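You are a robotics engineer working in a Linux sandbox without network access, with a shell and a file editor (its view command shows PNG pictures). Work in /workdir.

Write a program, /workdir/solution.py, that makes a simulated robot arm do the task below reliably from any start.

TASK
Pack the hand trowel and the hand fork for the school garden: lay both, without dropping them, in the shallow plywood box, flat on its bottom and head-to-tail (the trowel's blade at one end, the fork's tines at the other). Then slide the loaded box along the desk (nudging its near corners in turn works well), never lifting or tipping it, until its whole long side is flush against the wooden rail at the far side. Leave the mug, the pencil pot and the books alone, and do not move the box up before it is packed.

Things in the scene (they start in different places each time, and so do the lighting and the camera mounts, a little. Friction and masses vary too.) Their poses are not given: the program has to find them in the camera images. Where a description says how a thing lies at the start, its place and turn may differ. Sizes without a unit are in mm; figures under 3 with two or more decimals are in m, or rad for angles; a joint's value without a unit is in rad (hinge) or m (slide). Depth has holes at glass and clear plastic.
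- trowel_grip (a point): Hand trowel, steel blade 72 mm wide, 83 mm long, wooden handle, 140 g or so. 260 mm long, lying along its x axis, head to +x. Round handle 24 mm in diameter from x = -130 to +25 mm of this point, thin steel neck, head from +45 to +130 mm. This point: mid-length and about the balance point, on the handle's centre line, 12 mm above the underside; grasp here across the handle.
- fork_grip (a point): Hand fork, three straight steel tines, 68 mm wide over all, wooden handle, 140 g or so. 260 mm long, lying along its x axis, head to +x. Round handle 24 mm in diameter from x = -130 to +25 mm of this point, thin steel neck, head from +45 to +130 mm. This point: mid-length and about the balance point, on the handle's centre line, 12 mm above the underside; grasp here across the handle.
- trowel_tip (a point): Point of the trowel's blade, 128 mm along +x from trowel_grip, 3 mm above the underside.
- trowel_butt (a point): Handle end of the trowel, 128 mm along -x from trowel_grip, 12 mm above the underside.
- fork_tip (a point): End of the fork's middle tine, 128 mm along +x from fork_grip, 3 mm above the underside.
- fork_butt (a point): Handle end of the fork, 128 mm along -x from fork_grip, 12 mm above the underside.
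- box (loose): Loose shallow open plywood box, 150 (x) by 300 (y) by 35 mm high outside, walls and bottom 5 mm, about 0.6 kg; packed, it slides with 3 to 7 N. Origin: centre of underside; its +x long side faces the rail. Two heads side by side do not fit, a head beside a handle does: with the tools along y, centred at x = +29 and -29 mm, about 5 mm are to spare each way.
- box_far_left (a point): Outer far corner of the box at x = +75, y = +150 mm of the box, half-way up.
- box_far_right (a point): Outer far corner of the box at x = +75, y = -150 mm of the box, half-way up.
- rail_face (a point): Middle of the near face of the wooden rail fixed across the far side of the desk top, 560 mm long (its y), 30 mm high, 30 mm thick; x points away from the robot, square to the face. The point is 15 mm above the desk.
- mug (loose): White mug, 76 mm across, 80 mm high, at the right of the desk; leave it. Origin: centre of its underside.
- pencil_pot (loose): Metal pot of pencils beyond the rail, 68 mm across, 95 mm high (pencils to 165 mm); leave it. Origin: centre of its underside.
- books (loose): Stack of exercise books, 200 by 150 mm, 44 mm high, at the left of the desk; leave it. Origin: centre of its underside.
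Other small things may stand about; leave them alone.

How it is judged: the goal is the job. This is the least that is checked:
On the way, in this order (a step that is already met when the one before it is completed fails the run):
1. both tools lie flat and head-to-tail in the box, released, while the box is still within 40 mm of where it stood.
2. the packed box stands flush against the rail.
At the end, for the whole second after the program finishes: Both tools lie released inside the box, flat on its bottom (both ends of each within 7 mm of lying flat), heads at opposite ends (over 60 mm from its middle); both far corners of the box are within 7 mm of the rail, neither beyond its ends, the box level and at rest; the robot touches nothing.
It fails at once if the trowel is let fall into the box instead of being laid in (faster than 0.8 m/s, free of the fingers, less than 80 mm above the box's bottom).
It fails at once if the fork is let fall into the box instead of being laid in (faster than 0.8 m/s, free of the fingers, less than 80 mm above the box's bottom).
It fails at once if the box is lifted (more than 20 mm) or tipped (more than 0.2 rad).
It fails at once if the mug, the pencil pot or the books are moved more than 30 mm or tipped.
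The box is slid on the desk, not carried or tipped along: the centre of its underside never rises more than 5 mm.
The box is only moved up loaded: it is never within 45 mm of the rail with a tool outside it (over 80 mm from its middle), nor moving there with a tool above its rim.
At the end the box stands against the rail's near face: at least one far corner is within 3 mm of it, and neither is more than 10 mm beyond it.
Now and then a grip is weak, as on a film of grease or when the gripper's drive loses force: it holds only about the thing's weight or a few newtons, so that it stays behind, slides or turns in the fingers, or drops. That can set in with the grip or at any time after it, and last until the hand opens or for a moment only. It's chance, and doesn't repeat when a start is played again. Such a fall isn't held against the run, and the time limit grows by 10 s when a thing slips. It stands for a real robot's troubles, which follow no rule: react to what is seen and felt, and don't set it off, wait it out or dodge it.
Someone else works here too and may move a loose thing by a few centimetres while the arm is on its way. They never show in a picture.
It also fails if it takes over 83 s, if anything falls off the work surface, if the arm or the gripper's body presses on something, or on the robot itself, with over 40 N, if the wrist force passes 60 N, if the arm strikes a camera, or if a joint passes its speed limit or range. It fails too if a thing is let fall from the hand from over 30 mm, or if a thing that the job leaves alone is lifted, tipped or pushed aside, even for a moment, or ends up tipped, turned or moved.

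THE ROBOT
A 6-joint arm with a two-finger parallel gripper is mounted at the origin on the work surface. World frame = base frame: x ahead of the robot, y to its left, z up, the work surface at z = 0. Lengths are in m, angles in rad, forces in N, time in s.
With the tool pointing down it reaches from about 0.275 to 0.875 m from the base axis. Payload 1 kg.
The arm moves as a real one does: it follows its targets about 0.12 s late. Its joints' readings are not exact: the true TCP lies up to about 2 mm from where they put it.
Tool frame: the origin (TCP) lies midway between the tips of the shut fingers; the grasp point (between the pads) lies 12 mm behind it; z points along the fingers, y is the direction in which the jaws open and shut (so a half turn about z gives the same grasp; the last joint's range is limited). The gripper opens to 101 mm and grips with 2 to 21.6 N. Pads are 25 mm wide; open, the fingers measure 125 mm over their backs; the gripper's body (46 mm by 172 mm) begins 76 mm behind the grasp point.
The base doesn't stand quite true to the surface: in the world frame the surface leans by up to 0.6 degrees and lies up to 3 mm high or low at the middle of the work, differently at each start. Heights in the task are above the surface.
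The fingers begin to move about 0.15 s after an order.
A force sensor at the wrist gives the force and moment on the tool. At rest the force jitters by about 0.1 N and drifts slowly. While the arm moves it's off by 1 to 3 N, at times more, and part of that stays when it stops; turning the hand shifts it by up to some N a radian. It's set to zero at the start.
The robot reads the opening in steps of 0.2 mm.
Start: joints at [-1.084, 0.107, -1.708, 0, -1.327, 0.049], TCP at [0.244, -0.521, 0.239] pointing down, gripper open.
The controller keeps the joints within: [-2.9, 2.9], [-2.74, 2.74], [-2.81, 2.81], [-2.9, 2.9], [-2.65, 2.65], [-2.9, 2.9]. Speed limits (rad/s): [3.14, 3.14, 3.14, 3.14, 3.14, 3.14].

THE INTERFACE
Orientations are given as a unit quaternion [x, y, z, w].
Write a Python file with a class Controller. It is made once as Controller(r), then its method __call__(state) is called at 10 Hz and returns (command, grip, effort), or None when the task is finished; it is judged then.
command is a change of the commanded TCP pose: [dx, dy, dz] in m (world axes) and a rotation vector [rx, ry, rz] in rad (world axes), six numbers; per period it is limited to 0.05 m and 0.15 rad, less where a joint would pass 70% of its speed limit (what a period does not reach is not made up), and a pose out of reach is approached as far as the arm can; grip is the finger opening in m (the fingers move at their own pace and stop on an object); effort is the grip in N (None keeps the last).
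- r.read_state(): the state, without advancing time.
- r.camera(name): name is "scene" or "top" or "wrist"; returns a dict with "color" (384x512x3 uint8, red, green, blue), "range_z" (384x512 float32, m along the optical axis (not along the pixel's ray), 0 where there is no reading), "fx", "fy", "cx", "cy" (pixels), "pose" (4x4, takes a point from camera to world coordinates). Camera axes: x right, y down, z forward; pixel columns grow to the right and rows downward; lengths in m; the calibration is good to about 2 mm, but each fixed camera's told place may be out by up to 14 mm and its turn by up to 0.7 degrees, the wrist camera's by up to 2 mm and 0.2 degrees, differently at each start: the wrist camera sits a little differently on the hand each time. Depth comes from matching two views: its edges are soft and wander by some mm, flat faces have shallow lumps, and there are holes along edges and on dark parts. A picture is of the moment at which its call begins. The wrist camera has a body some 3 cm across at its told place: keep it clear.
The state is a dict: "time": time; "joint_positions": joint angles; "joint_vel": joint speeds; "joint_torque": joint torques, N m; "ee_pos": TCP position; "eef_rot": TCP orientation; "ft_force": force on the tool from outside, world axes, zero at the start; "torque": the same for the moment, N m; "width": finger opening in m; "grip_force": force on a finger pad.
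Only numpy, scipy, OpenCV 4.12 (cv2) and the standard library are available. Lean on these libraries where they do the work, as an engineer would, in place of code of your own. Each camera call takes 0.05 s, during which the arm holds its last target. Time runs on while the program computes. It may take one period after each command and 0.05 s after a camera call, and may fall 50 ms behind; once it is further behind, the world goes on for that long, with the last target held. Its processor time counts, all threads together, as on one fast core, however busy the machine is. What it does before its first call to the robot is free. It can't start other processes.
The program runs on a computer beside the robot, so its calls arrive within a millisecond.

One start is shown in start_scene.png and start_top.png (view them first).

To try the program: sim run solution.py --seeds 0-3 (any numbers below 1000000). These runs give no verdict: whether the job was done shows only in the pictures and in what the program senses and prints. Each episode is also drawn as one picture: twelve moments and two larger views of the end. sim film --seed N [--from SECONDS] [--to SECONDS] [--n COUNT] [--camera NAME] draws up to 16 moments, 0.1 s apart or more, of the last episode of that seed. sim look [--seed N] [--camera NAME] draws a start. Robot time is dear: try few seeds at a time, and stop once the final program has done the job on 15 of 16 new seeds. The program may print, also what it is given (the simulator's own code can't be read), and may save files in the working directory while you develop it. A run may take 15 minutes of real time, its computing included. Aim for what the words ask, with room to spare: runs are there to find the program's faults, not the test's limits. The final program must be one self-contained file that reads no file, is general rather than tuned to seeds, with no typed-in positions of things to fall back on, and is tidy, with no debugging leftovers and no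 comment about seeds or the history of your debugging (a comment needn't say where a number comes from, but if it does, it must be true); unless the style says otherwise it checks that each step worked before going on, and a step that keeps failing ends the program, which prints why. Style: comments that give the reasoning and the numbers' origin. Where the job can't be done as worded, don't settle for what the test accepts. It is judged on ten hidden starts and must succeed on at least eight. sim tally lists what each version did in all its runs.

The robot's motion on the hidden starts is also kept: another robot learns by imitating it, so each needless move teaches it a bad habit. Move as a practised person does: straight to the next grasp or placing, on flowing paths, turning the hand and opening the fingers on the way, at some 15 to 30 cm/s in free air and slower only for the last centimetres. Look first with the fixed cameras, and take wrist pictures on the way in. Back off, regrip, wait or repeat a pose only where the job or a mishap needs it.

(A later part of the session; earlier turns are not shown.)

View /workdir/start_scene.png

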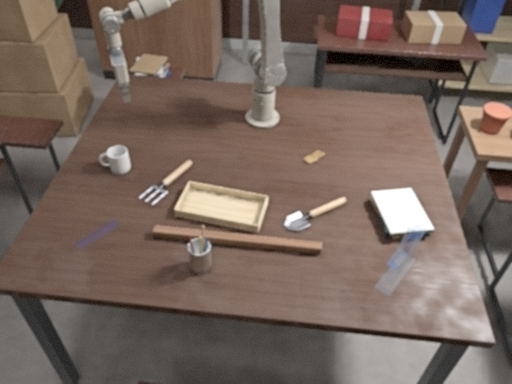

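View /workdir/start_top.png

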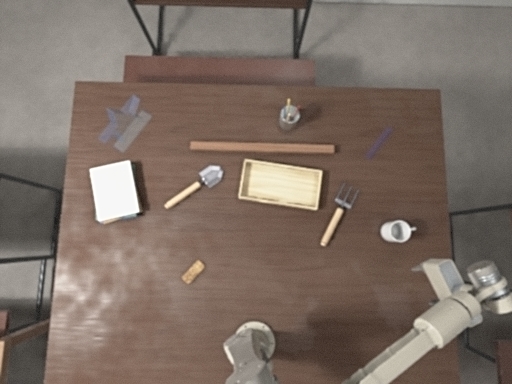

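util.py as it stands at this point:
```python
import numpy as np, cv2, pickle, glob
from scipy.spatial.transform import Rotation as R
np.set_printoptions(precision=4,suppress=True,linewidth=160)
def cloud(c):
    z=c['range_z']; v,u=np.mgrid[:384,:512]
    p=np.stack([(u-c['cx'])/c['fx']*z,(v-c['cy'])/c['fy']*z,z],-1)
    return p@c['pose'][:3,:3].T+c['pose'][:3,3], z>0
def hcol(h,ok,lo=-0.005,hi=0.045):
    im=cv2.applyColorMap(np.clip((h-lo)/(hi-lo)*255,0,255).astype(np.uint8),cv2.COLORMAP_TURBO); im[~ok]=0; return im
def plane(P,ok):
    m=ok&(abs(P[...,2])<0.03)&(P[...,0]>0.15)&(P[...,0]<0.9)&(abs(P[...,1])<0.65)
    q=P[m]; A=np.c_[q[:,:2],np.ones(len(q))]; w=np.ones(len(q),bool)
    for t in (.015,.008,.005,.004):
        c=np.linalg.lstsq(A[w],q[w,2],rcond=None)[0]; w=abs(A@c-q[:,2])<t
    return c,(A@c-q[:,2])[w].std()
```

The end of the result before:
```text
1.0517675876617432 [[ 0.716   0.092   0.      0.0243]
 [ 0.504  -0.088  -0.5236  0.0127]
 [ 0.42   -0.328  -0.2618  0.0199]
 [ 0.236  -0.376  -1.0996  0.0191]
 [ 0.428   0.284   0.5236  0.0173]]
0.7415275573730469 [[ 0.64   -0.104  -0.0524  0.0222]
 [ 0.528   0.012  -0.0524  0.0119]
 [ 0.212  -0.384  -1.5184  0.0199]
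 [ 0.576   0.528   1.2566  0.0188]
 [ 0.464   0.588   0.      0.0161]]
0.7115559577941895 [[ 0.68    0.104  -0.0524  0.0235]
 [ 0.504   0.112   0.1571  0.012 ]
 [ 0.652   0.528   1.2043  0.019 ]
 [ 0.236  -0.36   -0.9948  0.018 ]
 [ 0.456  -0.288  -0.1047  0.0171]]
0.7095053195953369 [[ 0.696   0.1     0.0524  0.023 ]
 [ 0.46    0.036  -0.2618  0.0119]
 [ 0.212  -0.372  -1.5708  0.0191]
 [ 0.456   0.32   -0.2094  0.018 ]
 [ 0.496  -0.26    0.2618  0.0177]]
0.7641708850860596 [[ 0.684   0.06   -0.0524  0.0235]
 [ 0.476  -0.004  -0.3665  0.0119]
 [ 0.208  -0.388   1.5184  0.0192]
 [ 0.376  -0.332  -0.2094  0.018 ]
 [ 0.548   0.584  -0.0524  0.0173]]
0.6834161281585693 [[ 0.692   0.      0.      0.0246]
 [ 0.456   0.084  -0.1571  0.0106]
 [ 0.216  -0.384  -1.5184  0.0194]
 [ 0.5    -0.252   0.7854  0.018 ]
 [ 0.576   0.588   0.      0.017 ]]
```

```bash
cd /workdir; cat > probe1.py <<'E'
import numpy as np, pickle
from scipy.spatial.transform import Rotation as R
def rot(q): return R.from_euler('ZYX',[q[3],0,np.pi])
class Controller:
    def __init__(s, r):
        s.r=r; s.g=None; s.log=[]; s.pics=[]; s.w=0.06
    def __call__(s, st):
        s.st=st
        if s.g is None:
            s.q=np.r_[st['ee_pos'],R.from_quat(st['eef_rot']).as_euler('ZYX')[0]]; s.g=s.run()
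        q=next(s.g,None)
        if q is None:
            pickle.dump((s.log,s.pics),open('/workdir/data/probe1.pkl','wb')); return None
        d=q-s.q; s.q=q; s.log.append((st,q))
        return np.r_[d[:3],0,0,d[3]],s.w,21.6
    def pic(s,n='wrist'):
        st=s.r.read_state(); s.pics.append((n,st,s.r.camera(n)))
    def go(s,q,T,every=0):
        a=s.q.copy();n=int(T*10)
        for i in range(1,n+1):
            u=i/n
            if every and i%every==0: s.pic()
            yield a+(np.array(q)-a)*u*u*(3-2*u)
    def wait(s,n):
        for i in range(n): yield s.q
    def creep(s,v,lim,n):
        f0=s.st['ft_force'].copy()
        for i in range(n):
            if np.linalg.norm(s.st['ft_force']-f0)>lim: break
            yield s.q+np.array(v)*.1
        yield from s.wait(6)
    def run(s):
        s.pic('top')
        yield from s.go([.47,-.342,.09,-.26],2,4)
        yield from s.wait(5); s.pic()
        yield from s.go([.47,-.342,.045,-.26],.6); yield from s.wait(3); s.pic()
        yield from s.go([.47,-.342,.08,-.26],.6)
        yield from s.go([.504,-.088,.07,1.047],1.8,3)
        yield from s.wait(5); s.pic()
        yield from s.go([.504,-.088,.15,1.047],.7); yield from s.wait(3); s.pic()
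        s.w=0.101
        c,n=np.cos(-.524),np.sin(-.524)
        B=lambda x,y:[.504+c*x-n*y,-.088+n*x+c*y]
        yield from s.go(B(-.125,-.04)+[.07,-.524],1.6,4)
        yield from s.go(B(-.125,-.04)+[.014,-.524],.7); yield from s.wait(5)
        yield from s.creep([0,0,-.01,0],6,30)
        yield from s.go(s.q+[0,0,.012,0],.4); s.pic('top'); s.pic('scene')
        yield from s.go(B(-.0875,-.04)+[s.q[2],-.524],.8)
        Rr=.27;th=-.524;p=np.array([.504,-.088])
        for i in range(28):
            p=p+Rr*.524/28*np.array([np.cos(th),np.sin(th)]);th+=.524/28
            if i%7==6: s.pic(); s.pic('scene')
            yield np.array([p[0]-.0875*np.cos(th)+.04*np.sin(th),p[1]-.0875*np.sin(th)-.04*np.cos(th),s.q[2],th])
        yield from s.creep([.015,0,0,0],12,40)
        s.pic()
        yield from s.go(s.q+[-.012,0,0,0],.4)
        yield from s.go(s.q+[0,0,.07,0],.6)
        yield from s.go(s.q+[.07,0,.07,0],.7); yield from s.wait(3); s.pic()
E
sim run probe1.py --seeds 3; ls pics | grep -v look
```

```text
seed 3: ran (22.6 s)
  peaks (forces smoothed over 0.04 s; joint_speed as a share of its limit): {'wrist_N': 30.05, 'joint_speed': 0.46}; upsets: ['trowel was moved 25 mm at 0.9 s']
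seed 3 drawn, picture: /workdir/pics/film_7_3.png
1 run
film_7_3.png
```

```bash
cd /workdir; python3 -c "
from util import *
log,pics=pickle.load(open('data/probe1.pkl','rb'))
for st,q in log: print(f\"{st['time']:.2f}\",(q[:3]*1000).round(1),((st['ee_pos']-q[:3])*1000).round(1),round(R.from_quat(st['eef_rot']).as_euler('ZYX')[0]-q[3],3),st['ft_force'].round(1),st['torque'].round(2),round(st['width'],4))
ims=[]
for i,(n,st,c) in enumerate(pics):
    if n!='wrist': continue
    P,ok=cloud(c);pl,sd=plane(P,ok);h=P[...,2]-P[...,:2]@pl[:2]-pl[2]
    a=np.hstack([c['color'][...,::-1],hcol(h,ok)]).copy();cv2.putText(a,f'{i} z={st[\"ee_pos\"][2]:.3f}',(5,375),0,.8,(0,255,255),2);ims.append(cv2.resize(a,None,fx=.55,fy=.55))
while len(ims)%3: ims.append(ims[0]*0)
cv2.imwrite('m.png',np.vstack([np.hstack(ims[i:i+3]) for i in range(0,len(ims),3)]))
"
```

View /workdir/m.png

View /workdir/pics/film_7_3.png

```text
0.00 [ 246.  -518.9  237.2] [-1.6 -1.3  1.1] -0.006 [0. 0. 0.] [-0.01  0.    0.  ] 0.1008
0.15 [ 250.7 -515.2  234.1] [-6.3 -5.   4.2] -0.024 [-0.2 -0.1 -0. ] [-0.01  0.01 -0.01] 0.1008
0.25 [ 258.1 -509.4  229.3] [-12.2 -10.8   9.1] -0.046 [-0.6 -0.1 -0.2] [-0.02  0.01 -0.  ] 0.0977
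0.35 [ 267.8 -501.7  222.9] [-17.7 -15.3  13.2] -0.067 [-0.6 -0.3 -0.5] [-0.01  0.01 -0.  ] 0.0851
0.50 [ 279.6 -492.4  215.1] [-21.4 -17.   13.8] -0.081 [-0.8 -1.1 -0. ] [-0.01  0.02 -0.  ] 0.0645
0.60 [ 293.1 -481.7  206.2] [-26.7 -22.   18.4] -0.101 [-0.6  0.8  1.1] [-0.01  0.01 -0.  ] 0.0605
0.70 [ 307.9 -470.   196.5] [-30.2 -24.3  20.1] -0.114 [-0.1  0.4  0.3] [-0.01  0.02  0.  ] 0.0601
0.80 [ 323.8 -457.5  186.1] [-32.8 -25.9  21.6] -0.124 [-0.5  0.7 -1.7] [ 0.01  0.   -0.  ] 0.0601
0.95 [ 340.3 -444.4  175.2] [-32.2 -24.7  21. ] -0.121 [-0.6  0.2 -0.5] [0.01 0.05 0.  ] 0.0601
1.05 [ 357.2 -431.1  164.1] [-35.3 -29.6  25.1] -0.136 [-0.2  0.6 -1.4] [-0.01 -0.01 -0.  ] 0.0601
1.15 [ 374.1 -417.8  153.1] [-36.6 -29.7  24.8] -0.139 [-1.   0.3 -0.6] [-0.    0.03 -0.  ] 0.0601
1.25 [ 390.6 -404.7  142.2] [-36.1 -29.2  24.4] -0.138 [-0.4 -0.2  0.6] [ 0.02 -0.01 -0.  ] 0.0601
1.40 [ 406.4 -392.2  131.8] [-32.9 -24.9  20.8] -0.122 [-0.9  0.1 -0.7] [ 0.04  0.07 -0.  ] 0.0601
1.50 [ 421.3 -380.5  122. ] [-32.6 -28.3  23.5] -0.127 [-0.6 -0.1 -1.1] [-0.02 -0.04 -0.  ] 0.0601
1.60 [ 434.7 -369.8  113.2] [-31.3 -25.9  21.2] -0.119 [-1.1 -0.9  1.6] [-0.    0.01 -0.01] 0.0601
1.70 [ 446.5 -360.5  105.4] [-28.1 -23.   18.8] -0.107 [0.7 0.6 1.3] [ 0.03 -0.02 -0.  ] 0.0601
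1.85 [ 456.3 -352.8   99. ] [-23.3 -16.4  13. ] -0.082 [-1.4 -0.4 -0.2] [0.05 0.07 0.01] 0.0601
1.95 [ 463.7 -347.    94.2] [-19.5 -16.4  12.8] -0.073 [ 0.9 -1.9  0.2] [-0.   -0.05  0.  ] 0.0601
2.05 [ 468.4 -343.3   91.1] [-14.8 -11.5   9. ] -0.053 [-1.2  0.4 -0.3] [ 0.01 -0.02 -0.  ] 0.0601
2.15 [ 470. -342.   90.] [-8.9 -6.3  4.5] -0.03 [-0.7  0.6  0.1] [ 0.03 -0.02 -0.  ] 0.0601
2.30 [ 470. -342.   90.] [-2.7 -1.8  1.1] -0.007 [ 0.1  0.1 -0.3] [0.02 0.   0.  ] 0.0601
2.40 [ 470. -342.   90.] [-1.  -1.2  0.7] -0.001 [-0.2 -0.1  0.6] [-0.   -0.02 -0.01] 0.0601
2.50 [ 470. -342.   90.] [-0.8 -0.9  0.5] 0.0 [-0.4 -0.3 -0.5] [ 0.01  0.01 -0.01] 0.0601
2.60 [ 470. -342.   90.] [-0.7 -0.9  0.5] 0.0 [-0.3  0.1 -0.5] [0. 0. 0.] 0.0601
2.70 [ 470. -342.   90.] [-0.7 -0.9  0.5] 0.0 [-0.5  0.2 -0.5] [ 0.    0.   -0.01] 0.0601
2.80 [ 470.  -342.    86.7] [-0.6 -0.8  3.8] 0.0 [-0.3 -0.2 -0.5] [ 0.   -0.01 -0.  ] 0.0601
2.95 [ 470.  -342.    78.3] [-0.4 -0.8 11.9] 0.001 [-0.7  0.2 -0.3] [ 0.02  0.   -0.  ] 0.0601
3.05 [ 470.  -342.    67.5] [ 0.8 -1.6 20.8] 0.001 [-0.5 -0.2  0.3] [-0.   -0.   -0.01] 0.0601
3.15 [ 470.  -342.    56.7] [ 1.  -1.7 24.3] 0.001 [-0.7  0.4  0.3] [ 0.   -0.01 -0.  ] 0.0601
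3.25 [ 470.  -342.    48.3] [-0.3 -0.7 20.9] 0.001 [ 0.  -0.3 -0.7] [0.01 0.01 0.  ] 0.0601
3.35 [ 470. -342.   45.] [-1.  -0.3 12.8] 0.001 [-0.5 -0.3 -0.9] [ 0.01 -0.01  0.  ] 0.0601
3.45 [ 470. -342.   45.] [-1.3 -0.1  4.3] 0.001 [-0.9  0.2 -0.6] [ 0.   -0.01 -0.  ] 0.0601
3.55 [ 470. -342.   45.] [-1.4 -0.   0.2] 0.001 [-0.7  0.6 -0.3] [ 0.01 -0.01 -0.  ] 0.0601
3.65 [ 470. -342.   45.] [-0.6 -0.6  0.3] 0.001 [-0.2 -0.2 -0.1] [ 0.   -0.   -0.01] 0.0601
3.75 [ 470.  -342.    47.6] [-0.4 -0.7 -2.2] 0.001 [-0.5  0.4 -0.1] [ 0.01 -0.01 -0.  ] 0.0601
3.90 [ 470.  -342.    54.1] [-0.4 -0.7 -8.6] 0.001 [-0.1  0.1 -0.1] [-0.01 -0.02 -0.  ] 0.0601
4.00 [ 470.  -342.    62.5] [ -1.5   0.1 -15.7] 0.001 [-0.1 -0.2 -0.3] [ 0.02  0.   -0.01] 0.0601
4.10 [ 470.  -342.    70.9] [ -2.1   0.5 -18.9] 0.001 [-0.4  0.1 -0.5] [0.02 0.   0.  ] 0.0601
4.20 [ 470.  -342.    77.4] [ -0.9  -0.4 -16.1] 0.001 [ 1.1  0.2 -0.4] [ 0.   -0.01 -0.  ] 0.0601
4.30 [ 470. -342.   80.] [-0.3 -0.8 -9.7] 0.001 [0.2 0.  0.2] [ 0.01 -0.   -0.01] 0.0601
4.40 [ 470.3 -339.7   79.9] [-0.4 -3.1 -2.9] -0.011 [-0.1  0.1  0.3] [ 0. -0. -0.] 0.0601
4.50 [ 471.2 -333.3   79.7] [-1.2 -9.5  0.6] -0.043 [-0.5 -0.1  0. ] [-0.02 -0.   -0.  ] 0.0601
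4.60 [ 472.5 -323.2   79.3] [ -2.2 -17.6   1.3] -0.083 [-0.1 -0.4 -0.1] [-0.03 -0.02 -0.  ] 0.0601
4.75 [ 474.3 -309.9   78.7] [ -3.  -23.6   1.4] -0.115 [ 0.2 -0.4 -0.3] [-0.04 -0.02  0.  ] 0.0601
4.85 [ 476.4 -294.1   78.1] [ -4.6 -30.8   1.5] -0.153 [-0.9  0.8 -1.9] [-0.01  0.02 -0.  ] 0.0601
4.95 [ 478.8 -276.1   77.4] [ -5.2 -36.2   1.9] -0.181 [-1.9  0.1 -0.5] [-0.02  0.01 -0.01] 0.0601
5.10 [ 481.4 -256.6   76.6] [ -5.  -37.2   2. ] -0.188 [-0.5 -1.6 -0.4] [-0.06 -0.01 -0.  ] 0.0601
5.20 [ 484.2 -236.1   75.8] [ -6.  -43.    2.5] -0.216 [-1.2 -0.6 -0.4] [ 0.01  0.01 -0.01] 0.0601
5.30 [ 487. -215.   75.] [ -6.1 -45.4   2.7] -0.228 [-0.  -0.6 -1.2] [-0.03  0.02 -0.01] 0.0601
5.45 [ 489.8 -193.9   74.2] [ -5.6 -42.    2.6] -0.213 [-0.1 -1.   0.4] [-0.07  0.   -0.01] 0.0601
5.55 [ 492.6 -173.4   73.4] [ -5.9 -44.9   3. ] -0.227 [ 0.8 -0.4 -1.5] [0.04 0.   0.  ] 0.0601
5.65 [ 495.2 -153.9   72.6] [ -5.8 -44.3   3. ] -0.223 [-0.3 -0.4  1.1] [-0.04  0.02  0.  ] 0.0601
5.80 [ 497.6 -135.9   71.9] [ -5.  -37.6   2.8] -0.19 [-1.1 -1.1 -0.7] [-0.07  0.02 -0.  ] 0.0601
5.90 [ 499.7 -120.1   71.3] [ -4.7 -36.7   2.9] -0.186 [-2.5  1.3 -0.2] [ 0.06  0.   -0.  ] 0.0601
6.00 [ 501.5 -106.8   70.7] [ -4.3 -32.9   2.7] -0.165 [-2.3 -0.7 -0.9] [-0.03  0.02 -0.  ] 0.0601
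6.15 [502.8 -96.7  70.3] [ -3.2 -23.6   2.4] -0.119 [-1.2 -1.4 -0.5] [-0.06  0.02 -0.  ] 0.0601
6.25 [503.7 -90.3  70.1] [ -2.4 -18.6   2.2] -0.095 [-1.4  1.3  0.1] [0.05 0.01 0.01] 0.0601
6.35 [504. -88.  70.] [ -1.4 -11.2   1.9] -0.055 [-0.9  0.9 -0.9] [-0. -0. -0.] 0.0601
6.50 [504. -88.  70.] [-0.6 -2.9  1.2] -0.013 [-0.9 -0.2 -0.2] [-0.    0.    0.01] 0.0601
6.60 [504. -88.  70.] [-0.3 -1.   1.1] -0.003 [-0.6  0.1  0.5] [ 0.03 -0.    0.01] 0.0601
6.70 [504. -88.  70.] [-0.3 -0.9  1. ] -0.0 [-0.8 -0.3  0.1] [-0.01  0.    0.  ] 0.0601
6.80 [504. -88.  70.] [-0.4 -0.7  0.7] 0.0 [-0.8 -0.4 -0.2] [-0.    0.01  0.  ] 0.0601
6.90 [504. -88.  70.] [-0.6 -0.8  0.5] 0.0 [-0.7 -0.4 -0.4] [-0.  0.  0.] 0.0601
7.00 [504.  -88.   74.4] [-0.6 -0.8 -4.1] 0.0 [-0.7 -0.4 -0.2] [0.   0.01 0.  ] 0.0601
7.15 [504.  -88.   85.9] [ -0.8  -0.6 -15.6] 0.0 [-0.1 -0.3 -0.8] [-0.01 -0.02  0.  ] 0.0601
7.25 [504.  -88.  101.5] [ -3.1  -0.3 -29. ] 0.0 [-0.6 -0.2 -1.3] [-0.    0.02  0.  ] 0.0601
7.35 [504.  -88.  118.5] [ -3.1  -0.3 -35.9] 0.0 [-1.3 -0.2 -0.8] [-0.01  0.01 -0.  ] 0.0601
7.45 [504.  -88.  134.1] [ -0.9  -0.5 -34.7] 0.001 [-0.6  0.1  0. ] [-0.01 -0.    0.  ] 0.0601
7.55 [504.  -88.  145.6] [ -0.3  -0.6 -28.9] 0.001 [-0.3 -0.6 -1.1] [-0.01  0.01  0.  ] 0.0601
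7.65 [504. -88. 150.] [  0.   -0.6 -17.5] 0.001 [-1.3 -0.7  0.2] [-0.    0.01 -0.01] 0.0601
7.75 [504. -88. 150.] [ 0.5 -0.7 -5.3] 0.001 [-1.1 -0.3  0.3] [-0.    0.01  0.  ] 0.0601
7.85 [504. -88. 150.] [ 0.3 -0.6 -0. ] 0.001 [-0.8 -0.9  0.3] [-0.01  0.   -0.  ] 0.0601
7.95 [504. -88. 150.] [-0.9 -0.4 -0.3] 0.001 [-0.9 -0.2 -0.1] [0.   0.   0.01] 0.0601
8.05 [502.6 -87.7 149.1] [ 0.4 -0.8  0.7] 0.018 [-0.7 -0.5 -0.2] [-0.  0.  0.] 0.0601
8.20 [498.5 -86.8 146.6] [ 4.4 -1.6  3.2] 0.065 [-1.  -0.5 -0.6] [-0.    0.01  0.01] 0.0601
8.30 [492.2 -85.4 142.6] [10.6 -3.1  7.1] 0.124 [-0.8 -0.2  0.7] [-0.02 -0.03 -0.  ] 0.0631
8.40 [484.  -83.6 137.5] [15.3 -4.  10.2] 0.179 [-0.8 -1.5  0.6] [-0.   -0.01  0.01] 0.0755
8.55 [474.3 -81.5 131.4] [17.6 -4.5 11.3] 0.214 [ 0.5 -0.4 -0.5] [-0.01 -0.04  0.01] 0.0961
8.65 [463.4 -79.2 124.7] [22.2 -5.5 14.9] 0.261 [-0.1  0.6  1. ] [ 0.01 -0.    0.  ] 0.1001
8.75 [451.8 -76.6 117.5] [24.1 -6.  16. ] 0.29 [-0.7 -0.  -0.9] [-0.02  0.01  0.  ] 0.1008
8.85 [439.9 -74.  110. ] [25.6 -6.2 17. ] 0.308 [-1.   0.  -0.3] [-0. -0. -0.] 0.1008
9.00 [427.9 -71.4 102.5] [23.6 -5.9 15.5] 0.291 [ 1.  -0.9 -0.8] [-0.01 -0.04  0.01] 0.1008
9.10 [416.3 -68.9  95.3] [26.5 -6.3 18.2] 0.307 [1.4 0.7 0. ] [ 0.01 -0.01  0.01] 0.1008
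9.20 [405.5 -66.6  88.6] [24.8 -6.1 16.9] 0.299 [-0.4  0.   0.1] [-0.01  0.02 -0.  ] 0.1008
9.30 [395.8 -64.5  82.5] [23.1 -5.7 15.9] 0.277 [-0.8 -1.1  1. ] [ 0.01  0.   -0.01] 0.1008
9.45 [387.6 -62.7  77.4] [17.9 -4.7 12.5] 0.221 [-0.7 -0.7  0. ] [-0.   -0.02 -0.  ] 0.1008
9.55 [381.3 -61.3  73.4] [17.7 -4.3 12.9] 0.197 [-0.3 -0.6  1. ] [ 0.01 -0.   -0.01] 0.1008
9.65 [377.2 -60.4  70.9] [12.4 -3.4  9.5] 0.149 [-1.3 -0.2 -0.3] [ 0.01  0.03 -0.  ] 0.1008
9.75 [375.8 -60.1  70. ] [ 7.5 -2.3  6.5] 0.087 [0.4 0.2 0.2] [ 0.01  0.02 -0.02] 0.1008
9.90 [375.8 -60.1  66.9] [ 2.2 -1.1  6.2] 0.024 [-0.3 -0.2  0.1] [0.01 0.02 0.  ] 0.1008
10.00 [375.8 -60.1  58.9] [ 1.6 -0.9 13.3] 0.007 [-0.3  0.  -0.3] [ 0.01  0.01 -0.01] 0.1008
10.10 [375.8 -60.1  48. ] [ 1.3 -0.9 21. ] 0.002 [-0.   0.4  0.2] [ 0.01  0.01 -0.  ] 0.1008
10.20 [375.8 -60.1  36. ] [ 1.2 -0.9 25.3] 0.001 [-0.6  0.2  0.5] [0. 0. 0.] 0.1008
10.30 [375.8 -60.1  25.1] [ 0.  -0.8 24.9] 0.001 [-0.8 -0.8  0.6] [ 0.  0. -0.] 0.1008
10.40 [375.8 -60.1  17.1] [-0.5 -0.6 20.8] 0.001 [-0.3  0.6 -0.8] [ 0.   -0.01  0.  ] 0.1008
10.50 [375.8 -60.1  14. ] [-1.  -0.6 12.8] 0.001 [-1.2  0.1  0.3] [ 0.01 -0.01 -0.01] 0.1008
10.60 [375.8 -60.1  14. ] [-1.3 -0.5  4.5] 0.001 [-0.2 -0.2 -0.7] [ 0.01 -0.01  0.  ] 0.1008
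10.70 [375.8 -60.1  14. ] [-1.2 -0.5  0.7] 0.001 [ 0.   0.  -0.7] [ 0.02 -0.   -0.  ] 0.1008
10.80 [375.8 -60.1  14. ] [-0.4 -0.6  0.5] 0.001 [-0.3  0.3 -0.2] [ 0.01 -0.01  0.01] 0.1008
10.90 [375.8 -60.1  14. ] [-0.2 -0.6  0.5] 0.001 [-0.4 -0.2 -0.4] [ 0.01  0.   -0.01] 0.1008
11.00 [375.8 -60.1  14. ] [-0.4 -0.6  0.4] 0.001 [ 0.   0.1 -0.2] [ 0.01  0.01 -0.  ] 0.1008
11.10 [375.8 -60.1  13. ] [-0.2 -0.6  1.4] 0.001 [-0.1  0.  -0.1] [ 0.01 -0.   -0.  ] 0.1008
11.20 [375.8 -60.1  12. ] [-0.4 -0.6  2.3] 0.001 [-0.3  0.3 -0.1] [ 0.01  0.   -0.01] 0.1008
11.30 [375.8 -60.1  11. ] [-0.  -0.6  2.8] 0.001 [-0.3 -0.1 -0.6] [ 0.01 -0.   -0.  ] 0.1008
11.40 [375.8 -60.1  10. ] [-0.5 -0.6  2.6] 0.001 [-0.2  0.3 -0.6] [ 0.02 -0.01 -0.  ] 0.1008
11.50 [375.8 -60.1   9. ] [-0.5 -0.5  2.5] 0.001 [-0.4  0.3 -0.5] [ 0.01 -0.   -0.01] 0.1008
11.60 [375.8 -60.1   8. ] [-0.5 -0.5  2.4] 0.001 [-0.3 -0.1 -0.4] [ 0.01 -0.    0.  ] 0.1008
11.70 [375.8 -60.1   7. ] [-0.6 -0.5  2.4] 0.001 [-0.3  0.  -0.2] [ 0.01  0.01 -0.  ] 0.1008
11.80 [375.8 -60.1   6. ] [-0.6 -0.6  2.4] 0.001 [-0.5  0.2 -0.4] [ 0.01 -0.   -0.  ] 0.1008
11.90 [375.8 -60.1   5. ] [-0.5 -0.6  2.4] 0.001 [-0.1  0.  -0.2] [ 0.01  0.01 -0.  ] 0.1008
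12.00 [375.8 -60.1   4. ] [-0.6 -0.5  2.4] 0.001 [ 0.   0.3 -0.3] [ 0. -0. -0.] 0.1008
12.10 [375.8 -60.1   3. ] [-0.5 -0.5  2.4] 0.001 [-0.4 -0.1  0. ] [ 0.01  0.   -0.01] 0.1008
12.20 [375.8 -60.1   2. ] [-0.6 -0.5  2.4] 0.001 [-0.5 -0.  -0.2] [0.01 0.   0.  ] 0.1008
12.30 [375.8 -60.1   1. ] [-0.6 -0.5  2.4] 0.001 [-0.4  0.1  0. ] [ 0.  0. -0.] 0.1008
12.40 [375.8 -60.1  -0. ] [-0.6 -0.5  2.4] 0.001 [-0.1  0.   0.2] [ 0.01 -0.   -0.  ] 0.1008
12.50 [375.8 -60.1  -1. ] [-0.6 -0.5  2.4] 0.001 [-0.1  0.  -0.1] [ 0.01  0.01 -0.01] 0.1008
12.60 [375.8 -60.1  -2. ] [-0.6 -0.6  2.4] 0.001 [-0.2  0.2 -0.1] [ 0.01 -0.   -0.  ] 0.1008
12.70 [375.8 -60.1  -3. ] [-0.6 -0.5  2.4] 0.001 [-0.3  0.2 -0.3] [ 0.   -0.01 -0.  ] 0.1008
12.80 [375.8 -60.1  -4. ] [-0.6 -0.6  2.4] 0.001 [-0.2  0.  -0.2] [ 0.01  0.   -0.  ] 0.1008
12.90 [375.8 -60.1  -5. ] [-0.6 -0.6  2.4] 0.001 [-0.   0.4 -0.4] [ 0.01 -0.   -0.01] 0.1008
13.00 [375.8 -60.1  -6. ] [-0.2 -0.7  3.1] 0.002 [-1.2 -0.   2.3] [0.09 0.13 0.04] 0.1008
13.10 [375.8 -60.1  -6. ] [-0.1 -0.7  3. ] 0.004 [-3.3 -0.2  8.1] [0.32 0.31 0.11] 0.1008
13.20 [375.8 -60.1  -6. ] [-0.  -0.8  3. ] 0.006 [-4.4 -0.3 11.4] [0.45 0.46 0.16] 0.1008
13.30 [375.8 -60.1  -6. ] [ 0.  -0.8  3. ] 0.006 [-4.6 -0.3 12. ] [0.49 0.49 0.17] 0.1008
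13.40 [375.8 -60.1  -6. ] [ 0.  -0.8  3. ] 0.006 [-4.6 -0.3 12.1] [0.48 0.5  0.17] 0.1008
13.50 [375.8 -60.1  -6. ] [ 0.  -0.8  3. ] 0.006 [-4.7 -0.3 11.9] [0.48 0.5  0.17] 0.1008
13.60 [375.8 -60.1  -6. ] [ 0.  -0.8  3. ] 0.007 [-4.7 -0.2 11.9] [0.49 0.5  0.17] 0.1008
13.70 [375.8 -60.1  -4.1] [ 0.  -0.8  1.1] 0.007 [-4.6 -0.3 12. ] [0.49 0.5  0.17] 0.1008
13.80 [375.8 -60.1  -0. ] [ 0.  -0.8 -3. ] 0.006 [-4.7 -0.4 11.6] [0.48 0.49 0.16] 0.1008
13.90 [375.8 -60.1   4.1] [-0.2 -0.7 -7.1] 0.003 [-1.8 -0.2  3.8] [0.14 0.16 0.06] 0.1008
14.00 [375.8 -60.1   6. ] [-2.  -0.4 -7.6] -0.0 [-1.2  0.5 -0.3] [ 0.01  0.04 -0.  ] 0.1008
14.10 [377.2 -60.9   6. ] [-2.3  0.3 -3.3] 0.0 [-0.5  0.3 -0. ] [ 0.   -0.04  0.  ] 0.1008
14.30 [380.8 -63.    6. ] [-6.5  2.6 -0.6] 0.001 [-0.2  0.2 -0.3] [0.01 0.01 0.  ] 0.1008
14.40 [386. -66.   6.] [-10.   5.   0.] 0.001 [-0.5  0.1 -0.2] [ 0.02  0.02 -0.  ] 0.1008
14.50 [392.  -69.5   6. ] [-12.4   6.5   0.2] 0.001 [-0.5  0.6 -0.3] [ 0.02  0.03 -0.01] 0.1008
14.60 [398.  -72.9   6. ] [-13.3   7.    0.2] 0.001 [-0.5 -0.3 -0.3] [ 0.01  0.01 -0.  ] 0.1008
14.70 [403.2 -75.9   6. ] [-12.5   6.5   0.2] 0.001 [-0.7  0.3 -0.1] [ 0.   -0.01  0.  ] 0.1008
14.80 [406.8 -78.    6. ] [-10.3   5.1   0.1] 0.001 [-0.1 -0.4 -0.2] [-0.   -0.01 -0.01] 0.1008
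14.90 [408.2 -78.9   6. ] [-6.5  2.9  0.1] 0.001 [ 0.5 -0.6 -0.5] [0.14 0.15 0.01] 0.1008
15.00 [412.4 -83.2   6. ] [-10.    6.5   0. ] -0.01 [-4.9  3.2  4.7] [0.72 0.55 0.25] 0.1008
15.10 [416.7 -87.4   6. ] [-10.2   8.3  -0.2] -0.032 [-2.2  1.6  2.5] [0.36 0.28 0.14] 0.1008
15.20 [421.1 -91.6   6. ] [-11.4   9.2  -0.2] -0.039 [-3.3  2.3  3.4] [0.46 0.42 0.1 ] 0.1008
15.30 [425.6 -95.7   6. ] [-10.6   8.3  -0.2] -0.042 [-2.6  0.7  1.6] [0.27 0.33 0.04] 0.1008
15.40 [430.1 -99.7   6. ] [-10.9   8.1  -0.1] -0.042 [-2.8  2.4  1.7] [0.3  0.43 0.02] 0.1008
15.50 [ 434.7 -103.6    6. ] [-10.8   7.7  -0.1] -0.041 [-2.3  1.7  2.5] [0.24 0.42 0.03] 0.1008
15.60 [ 439.4 -107.4    6. ] [-11.1   7.6  -0.1] -0.041 [-2.9  1.8  1.6] [0.22 0.46 0.02] 0.1008
15.80 [ 444.1 -111.1    6. ] [-9.7  6.7 -0. ] -0.039 [-2.3  1.9  1.5] [ 0.2   0.38 -0.07] 0.1008
15.90 [ 449.  -114.8    6. ] [-11.7   7.2   0. ] -0.038 [-3.9  1.1  2.1] [0.16 0.51 0.02] 0.1008
16.00 [ 453.9 -118.3    6. ] [-11.2   7.1   0. ] -0.038 [-2.3  1.   1.6] [0.18 0.44 0.03] 0.1008
16.10 [ 458.8 -121.8    6. ] [-11.4   7.    0.1] -0.038 [-3.8  1.6  1.4] [0.2  0.48 0.03] 0.1008
16.20 [ 463.8 -125.1    6. ] [-11.4   6.7   0.1] -0.039 [-3.1  1.3  2.4] [0.17 0.49 0.04] 0.1008
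16.30 [ 468.9 -128.4    6. ] [-11.5   6.5   0.2] -0.039 [-3.3  0.9  3.5] [0.2  0.49 0.03] 0.1008
16.40 [ 474.  -131.6    6. ] [-11.6   6.3   0.2] -0.039 [-4.4  0.6  3. ] [0.18 0.51 0.03] 0.1008
16.60 [ 479.2 -134.7    6. ] [-10.2   5.5   0.2] -0.038 [-3.2  1.7  2.1] [ 0.15  0.41 -0.04] 0.1008
16.70 [ 484.5 -137.7    6. ] [-12.5   6.   -0. ] -0.039 [-4.  -0.1  3.9] [ 0.13  0.55 -0.  ] 0.1008
16.80 [ 489.8 -140.5    6. ] [-12.    5.8   0. ] -0.039 [-2.7  1.3  1.6] [0.13 0.47 0.03] 0.1008
16.90 [ 495.1 -143.3    6. ] [-12.3   5.6   0.1] -0.039 [-3.9  1.6  2.6] [0.14 0.53 0.05] 0.1008
17.00 [ 500.6 -146.     6. ] [-12.2   5.3   0.1] -0.039 [-3.5  0.8  3.1] [0.14 0.52 0.04] 0.1008
17.10 [ 506.  -148.6    6. ] [-12.3   5.    0.2] -0.039 [-3.5  1.4  3.4] [0.15 0.54 0.03] 0.1008
17.20 [ 511.5 -151.1    6. ] [-12.4   4.8   0.2] -0.039 [-3.4  1.1  3.2] [0.14 0.55 0.03] 0.1008
17.40 [ 517.1 -153.5    6. ] [-10.9   4.1   0.2] -0.038 [-3.5  0.9  2.2] [ 0.09  0.45 -0.04] 0.1008
17.50 [ 522.7 -155.7    6. ] [-13.5   4.4  -0.4] -0.039 [-4.   0.1  2.4] [ 0.04  0.54 -0.01] 0.1008
17.60 [ 528.3 -157.9    6. ] [-12.9   4.2  -0.3] -0.038 [-3.3  1.   2. ] [0.05 0.48 0.02] 0.1008
17.70 [ 534. -160.    6.] [-13.9   3.8  -0.3] -0.036 [-3.5  0.5  3.7] [0.07 0.68 0.11] 0.1008
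17.80 [ 539.7 -161.9    6. ] [-15.2   3.3  -0.2] -0.031 [-5.9 -0.5  5.1] [0.09 0.94 0.28] 0.1008
17.90 [ 545.5 -163.8    6. ] [-16.    2.8  -0.2] -0.029 [-8.  -1.5  4.8] [0.07 1.08 0.35] 0.1008
18.00 [ 551.3 -165.5    6. ] [-15.7   2.1  -0.1] -0.03 [-6.  -1.7  5.1] [-0.01  1.    0.32] 0.1008
18.20 [ 552.8 -165.5    6. ] [-15.1   1.5  -0.2] 0.001 [-11.4   0.1  10.1] [0.49 1.85 0.5 ] 0.1008
18.30 [ 554.3 -165.5    6. ] [-16.8   1.5  -0.3] 0.003 [-15.7   2.7  14. ] [0.55 2.61 0.23] 0.1008
18.40 [ 555.8 -165.5    6. ] [-18.4   1.5  -0.3] 0.003 [-18.2   3.2  16.4] [0.53 2.98 0.14] 0.1008
18.50 [ 557.3 -165.5    6. ] [-20.    1.6  -0.3] 0.003 [-19.2   3.7  17.6] [0.6  3.21 0.14] 0.1008
18.60 [ 557.3 -165.5    6. ] [-20.1   1.6  -0.3] 0.003 [-20.8   3.9  18.7] [0.59 3.46 0.14] 0.1008
18.70 [ 557.3 -165.5    6. ] [-20.2   1.6  -0.3] 0.003 [-22.2   4.   19.8] [0.6  3.68 0.14] 0.1008
18.80 [ 557.3 -165.5    6. ] [-20.2   1.6  -0.3] 0.003 [-22.4   3.9  20.1] [0.6  3.72 0.15] 0.1008
18.90 [ 557.3 -165.5    6. ] [-20.2   1.6  -0.3] 0.003 [-22.2   3.7  20.2] [0.6  3.72 0.15] 0.1008
19.00 [ 557.3 -165.5    6. ] [-20.2   1.6  -0.3] 0.003 [-22.1   3.8  20.1] [0.59 3.72 0.14] 0.1008
19.10 [ 557.3 -165.5    6. ] [-20.2   1.6  -0.3] 0.003 [-22.2   3.7  20. ] [0.59 3.73 0.14] 0.1008
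19.20 [ 555.4 -165.5    6. ] [-18.3   1.6  -0.3] 0.003 [-22.2   3.7  19.9] [0.59 3.73 0.14] 0.1008
19.35 [ 551.3 -165.5    6. ] [-14.2   1.6  -0.3] 0.003 [-22.4   3.8  20. ] [0.59 3.73 0.16] 0.1008
19.45 [ 547.1 -165.5    6. ] [-10.    1.6  -0.3] 0.003 [-21.    3.   18.5] [0.64 3.47 0.14] 0.1008
19.55 [ 545.3 -165.5    6. ] [-7.9  1.6 -0.4] 0.003 [-16.7   2.8  15. ] [0.77 2.83 0.14] 0.1008
19.65 [ 545.3 -165.5   11.2] [-7.7  1.5 -5.7] 0.003 [-13.    2.5  11.5] [0.73 2.14 0.14] 0.1008
19.75 [ 545.3 -165.5   24.1] [ -7.6   1.5 -18.8] 0.003 [-10.4   2.1   7.2] [0.68 1.66 0.14] 0.1008
19.85 [ 545.3 -165.5   41. ] [ -7.5   1.4 -35.3] 0.002 [-5.   0.7 -4.3] [0.13 0.87 0.14] 0.1008
19.95 [ 545.3 -165.5   57.9] [ -7.3   0.9 -42.6] 0.003 [-5.5 -0.4 -4.6] [-0.13  0.69  0.14] 0.1008
20.05 [ 545.3 -165.5   70.8] [ -7.    0.8 -38.1] 0.003 [-5.8  0.7 -4. ] [-0.08  1.    0.16] 0.1008
20.15 [ 545.3 -165.5   76. ] [ -5.1   0.5 -24.2] 0.003 [-7.  -0.2 -3.3] [0.06 1.12 0.18] 0.1008
20.25 [ 549.1 -165.5   79.9] [ -5.8  -0.  -12.5] 0.004 [-4.5  0.4 -2.1] [0.07 0.9  0.2 ] 0.1008
20.35 [ 559.1 -165.5   89.9] [-13.3  -1.  -13.9] 0.003 [-4.4  0.7 -2.1] [-0.05  0.73  0.19] 0.1008
20.45 [ 572.8 -165.5  103.6] [-21.   -1.4 -22.9] -0.007 [-0.1 -0.5 -2.1] [ 0.03 -0.07  0.03] 0.1008
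20.55 [ 587.7 -165.5  118.4] [-24.8  -1.7 -24.7] -0.005 [-0.7 -0.1  1. ] [ 0.05  0.08 -0.01] 0.1008
20.65 [ 601.4 -165.5  132.1] [-25.9  -1.7 -26.6] -0.004 [-0.6 -0.2 -1. ] [0.01 0.03 0.  ] 0.1008
20.75 [ 611.4 -165.5  142.1] [-21.4  -1.6 -22.5] -0.004 [-1.  -1.1  0. ] [ 0. -0.  0.] 0.1008
20.85 [ 615.3 -165.5  146. ] [-11.   -1.7 -12. ] -0.003 [ 0.3 -0.5  0.7] [ 0.   -0.03 -0.  ] 0.1008
20.95 [ 615.3 -165.5  146. ] [-0.4 -1.6 -1.7] -0.003 [ 1.2 -0.   0.9] [-0.01 -0.05 -0.01] 0.1008
21.05 [ 615.3 -165.5  146. ] [ 2.9 -1.3  2.9] -0.002 [-0.1  0.1  0.1] [ 0.01 -0.03 -0.  ] 0.1008
21.15 [ 615.3 -165.5  146. ] [ 1.1 -0.8  1.3] -0.002 [-0.6  0.3 -0.2] [0.01 0.02 0.  ] 0.1008
```

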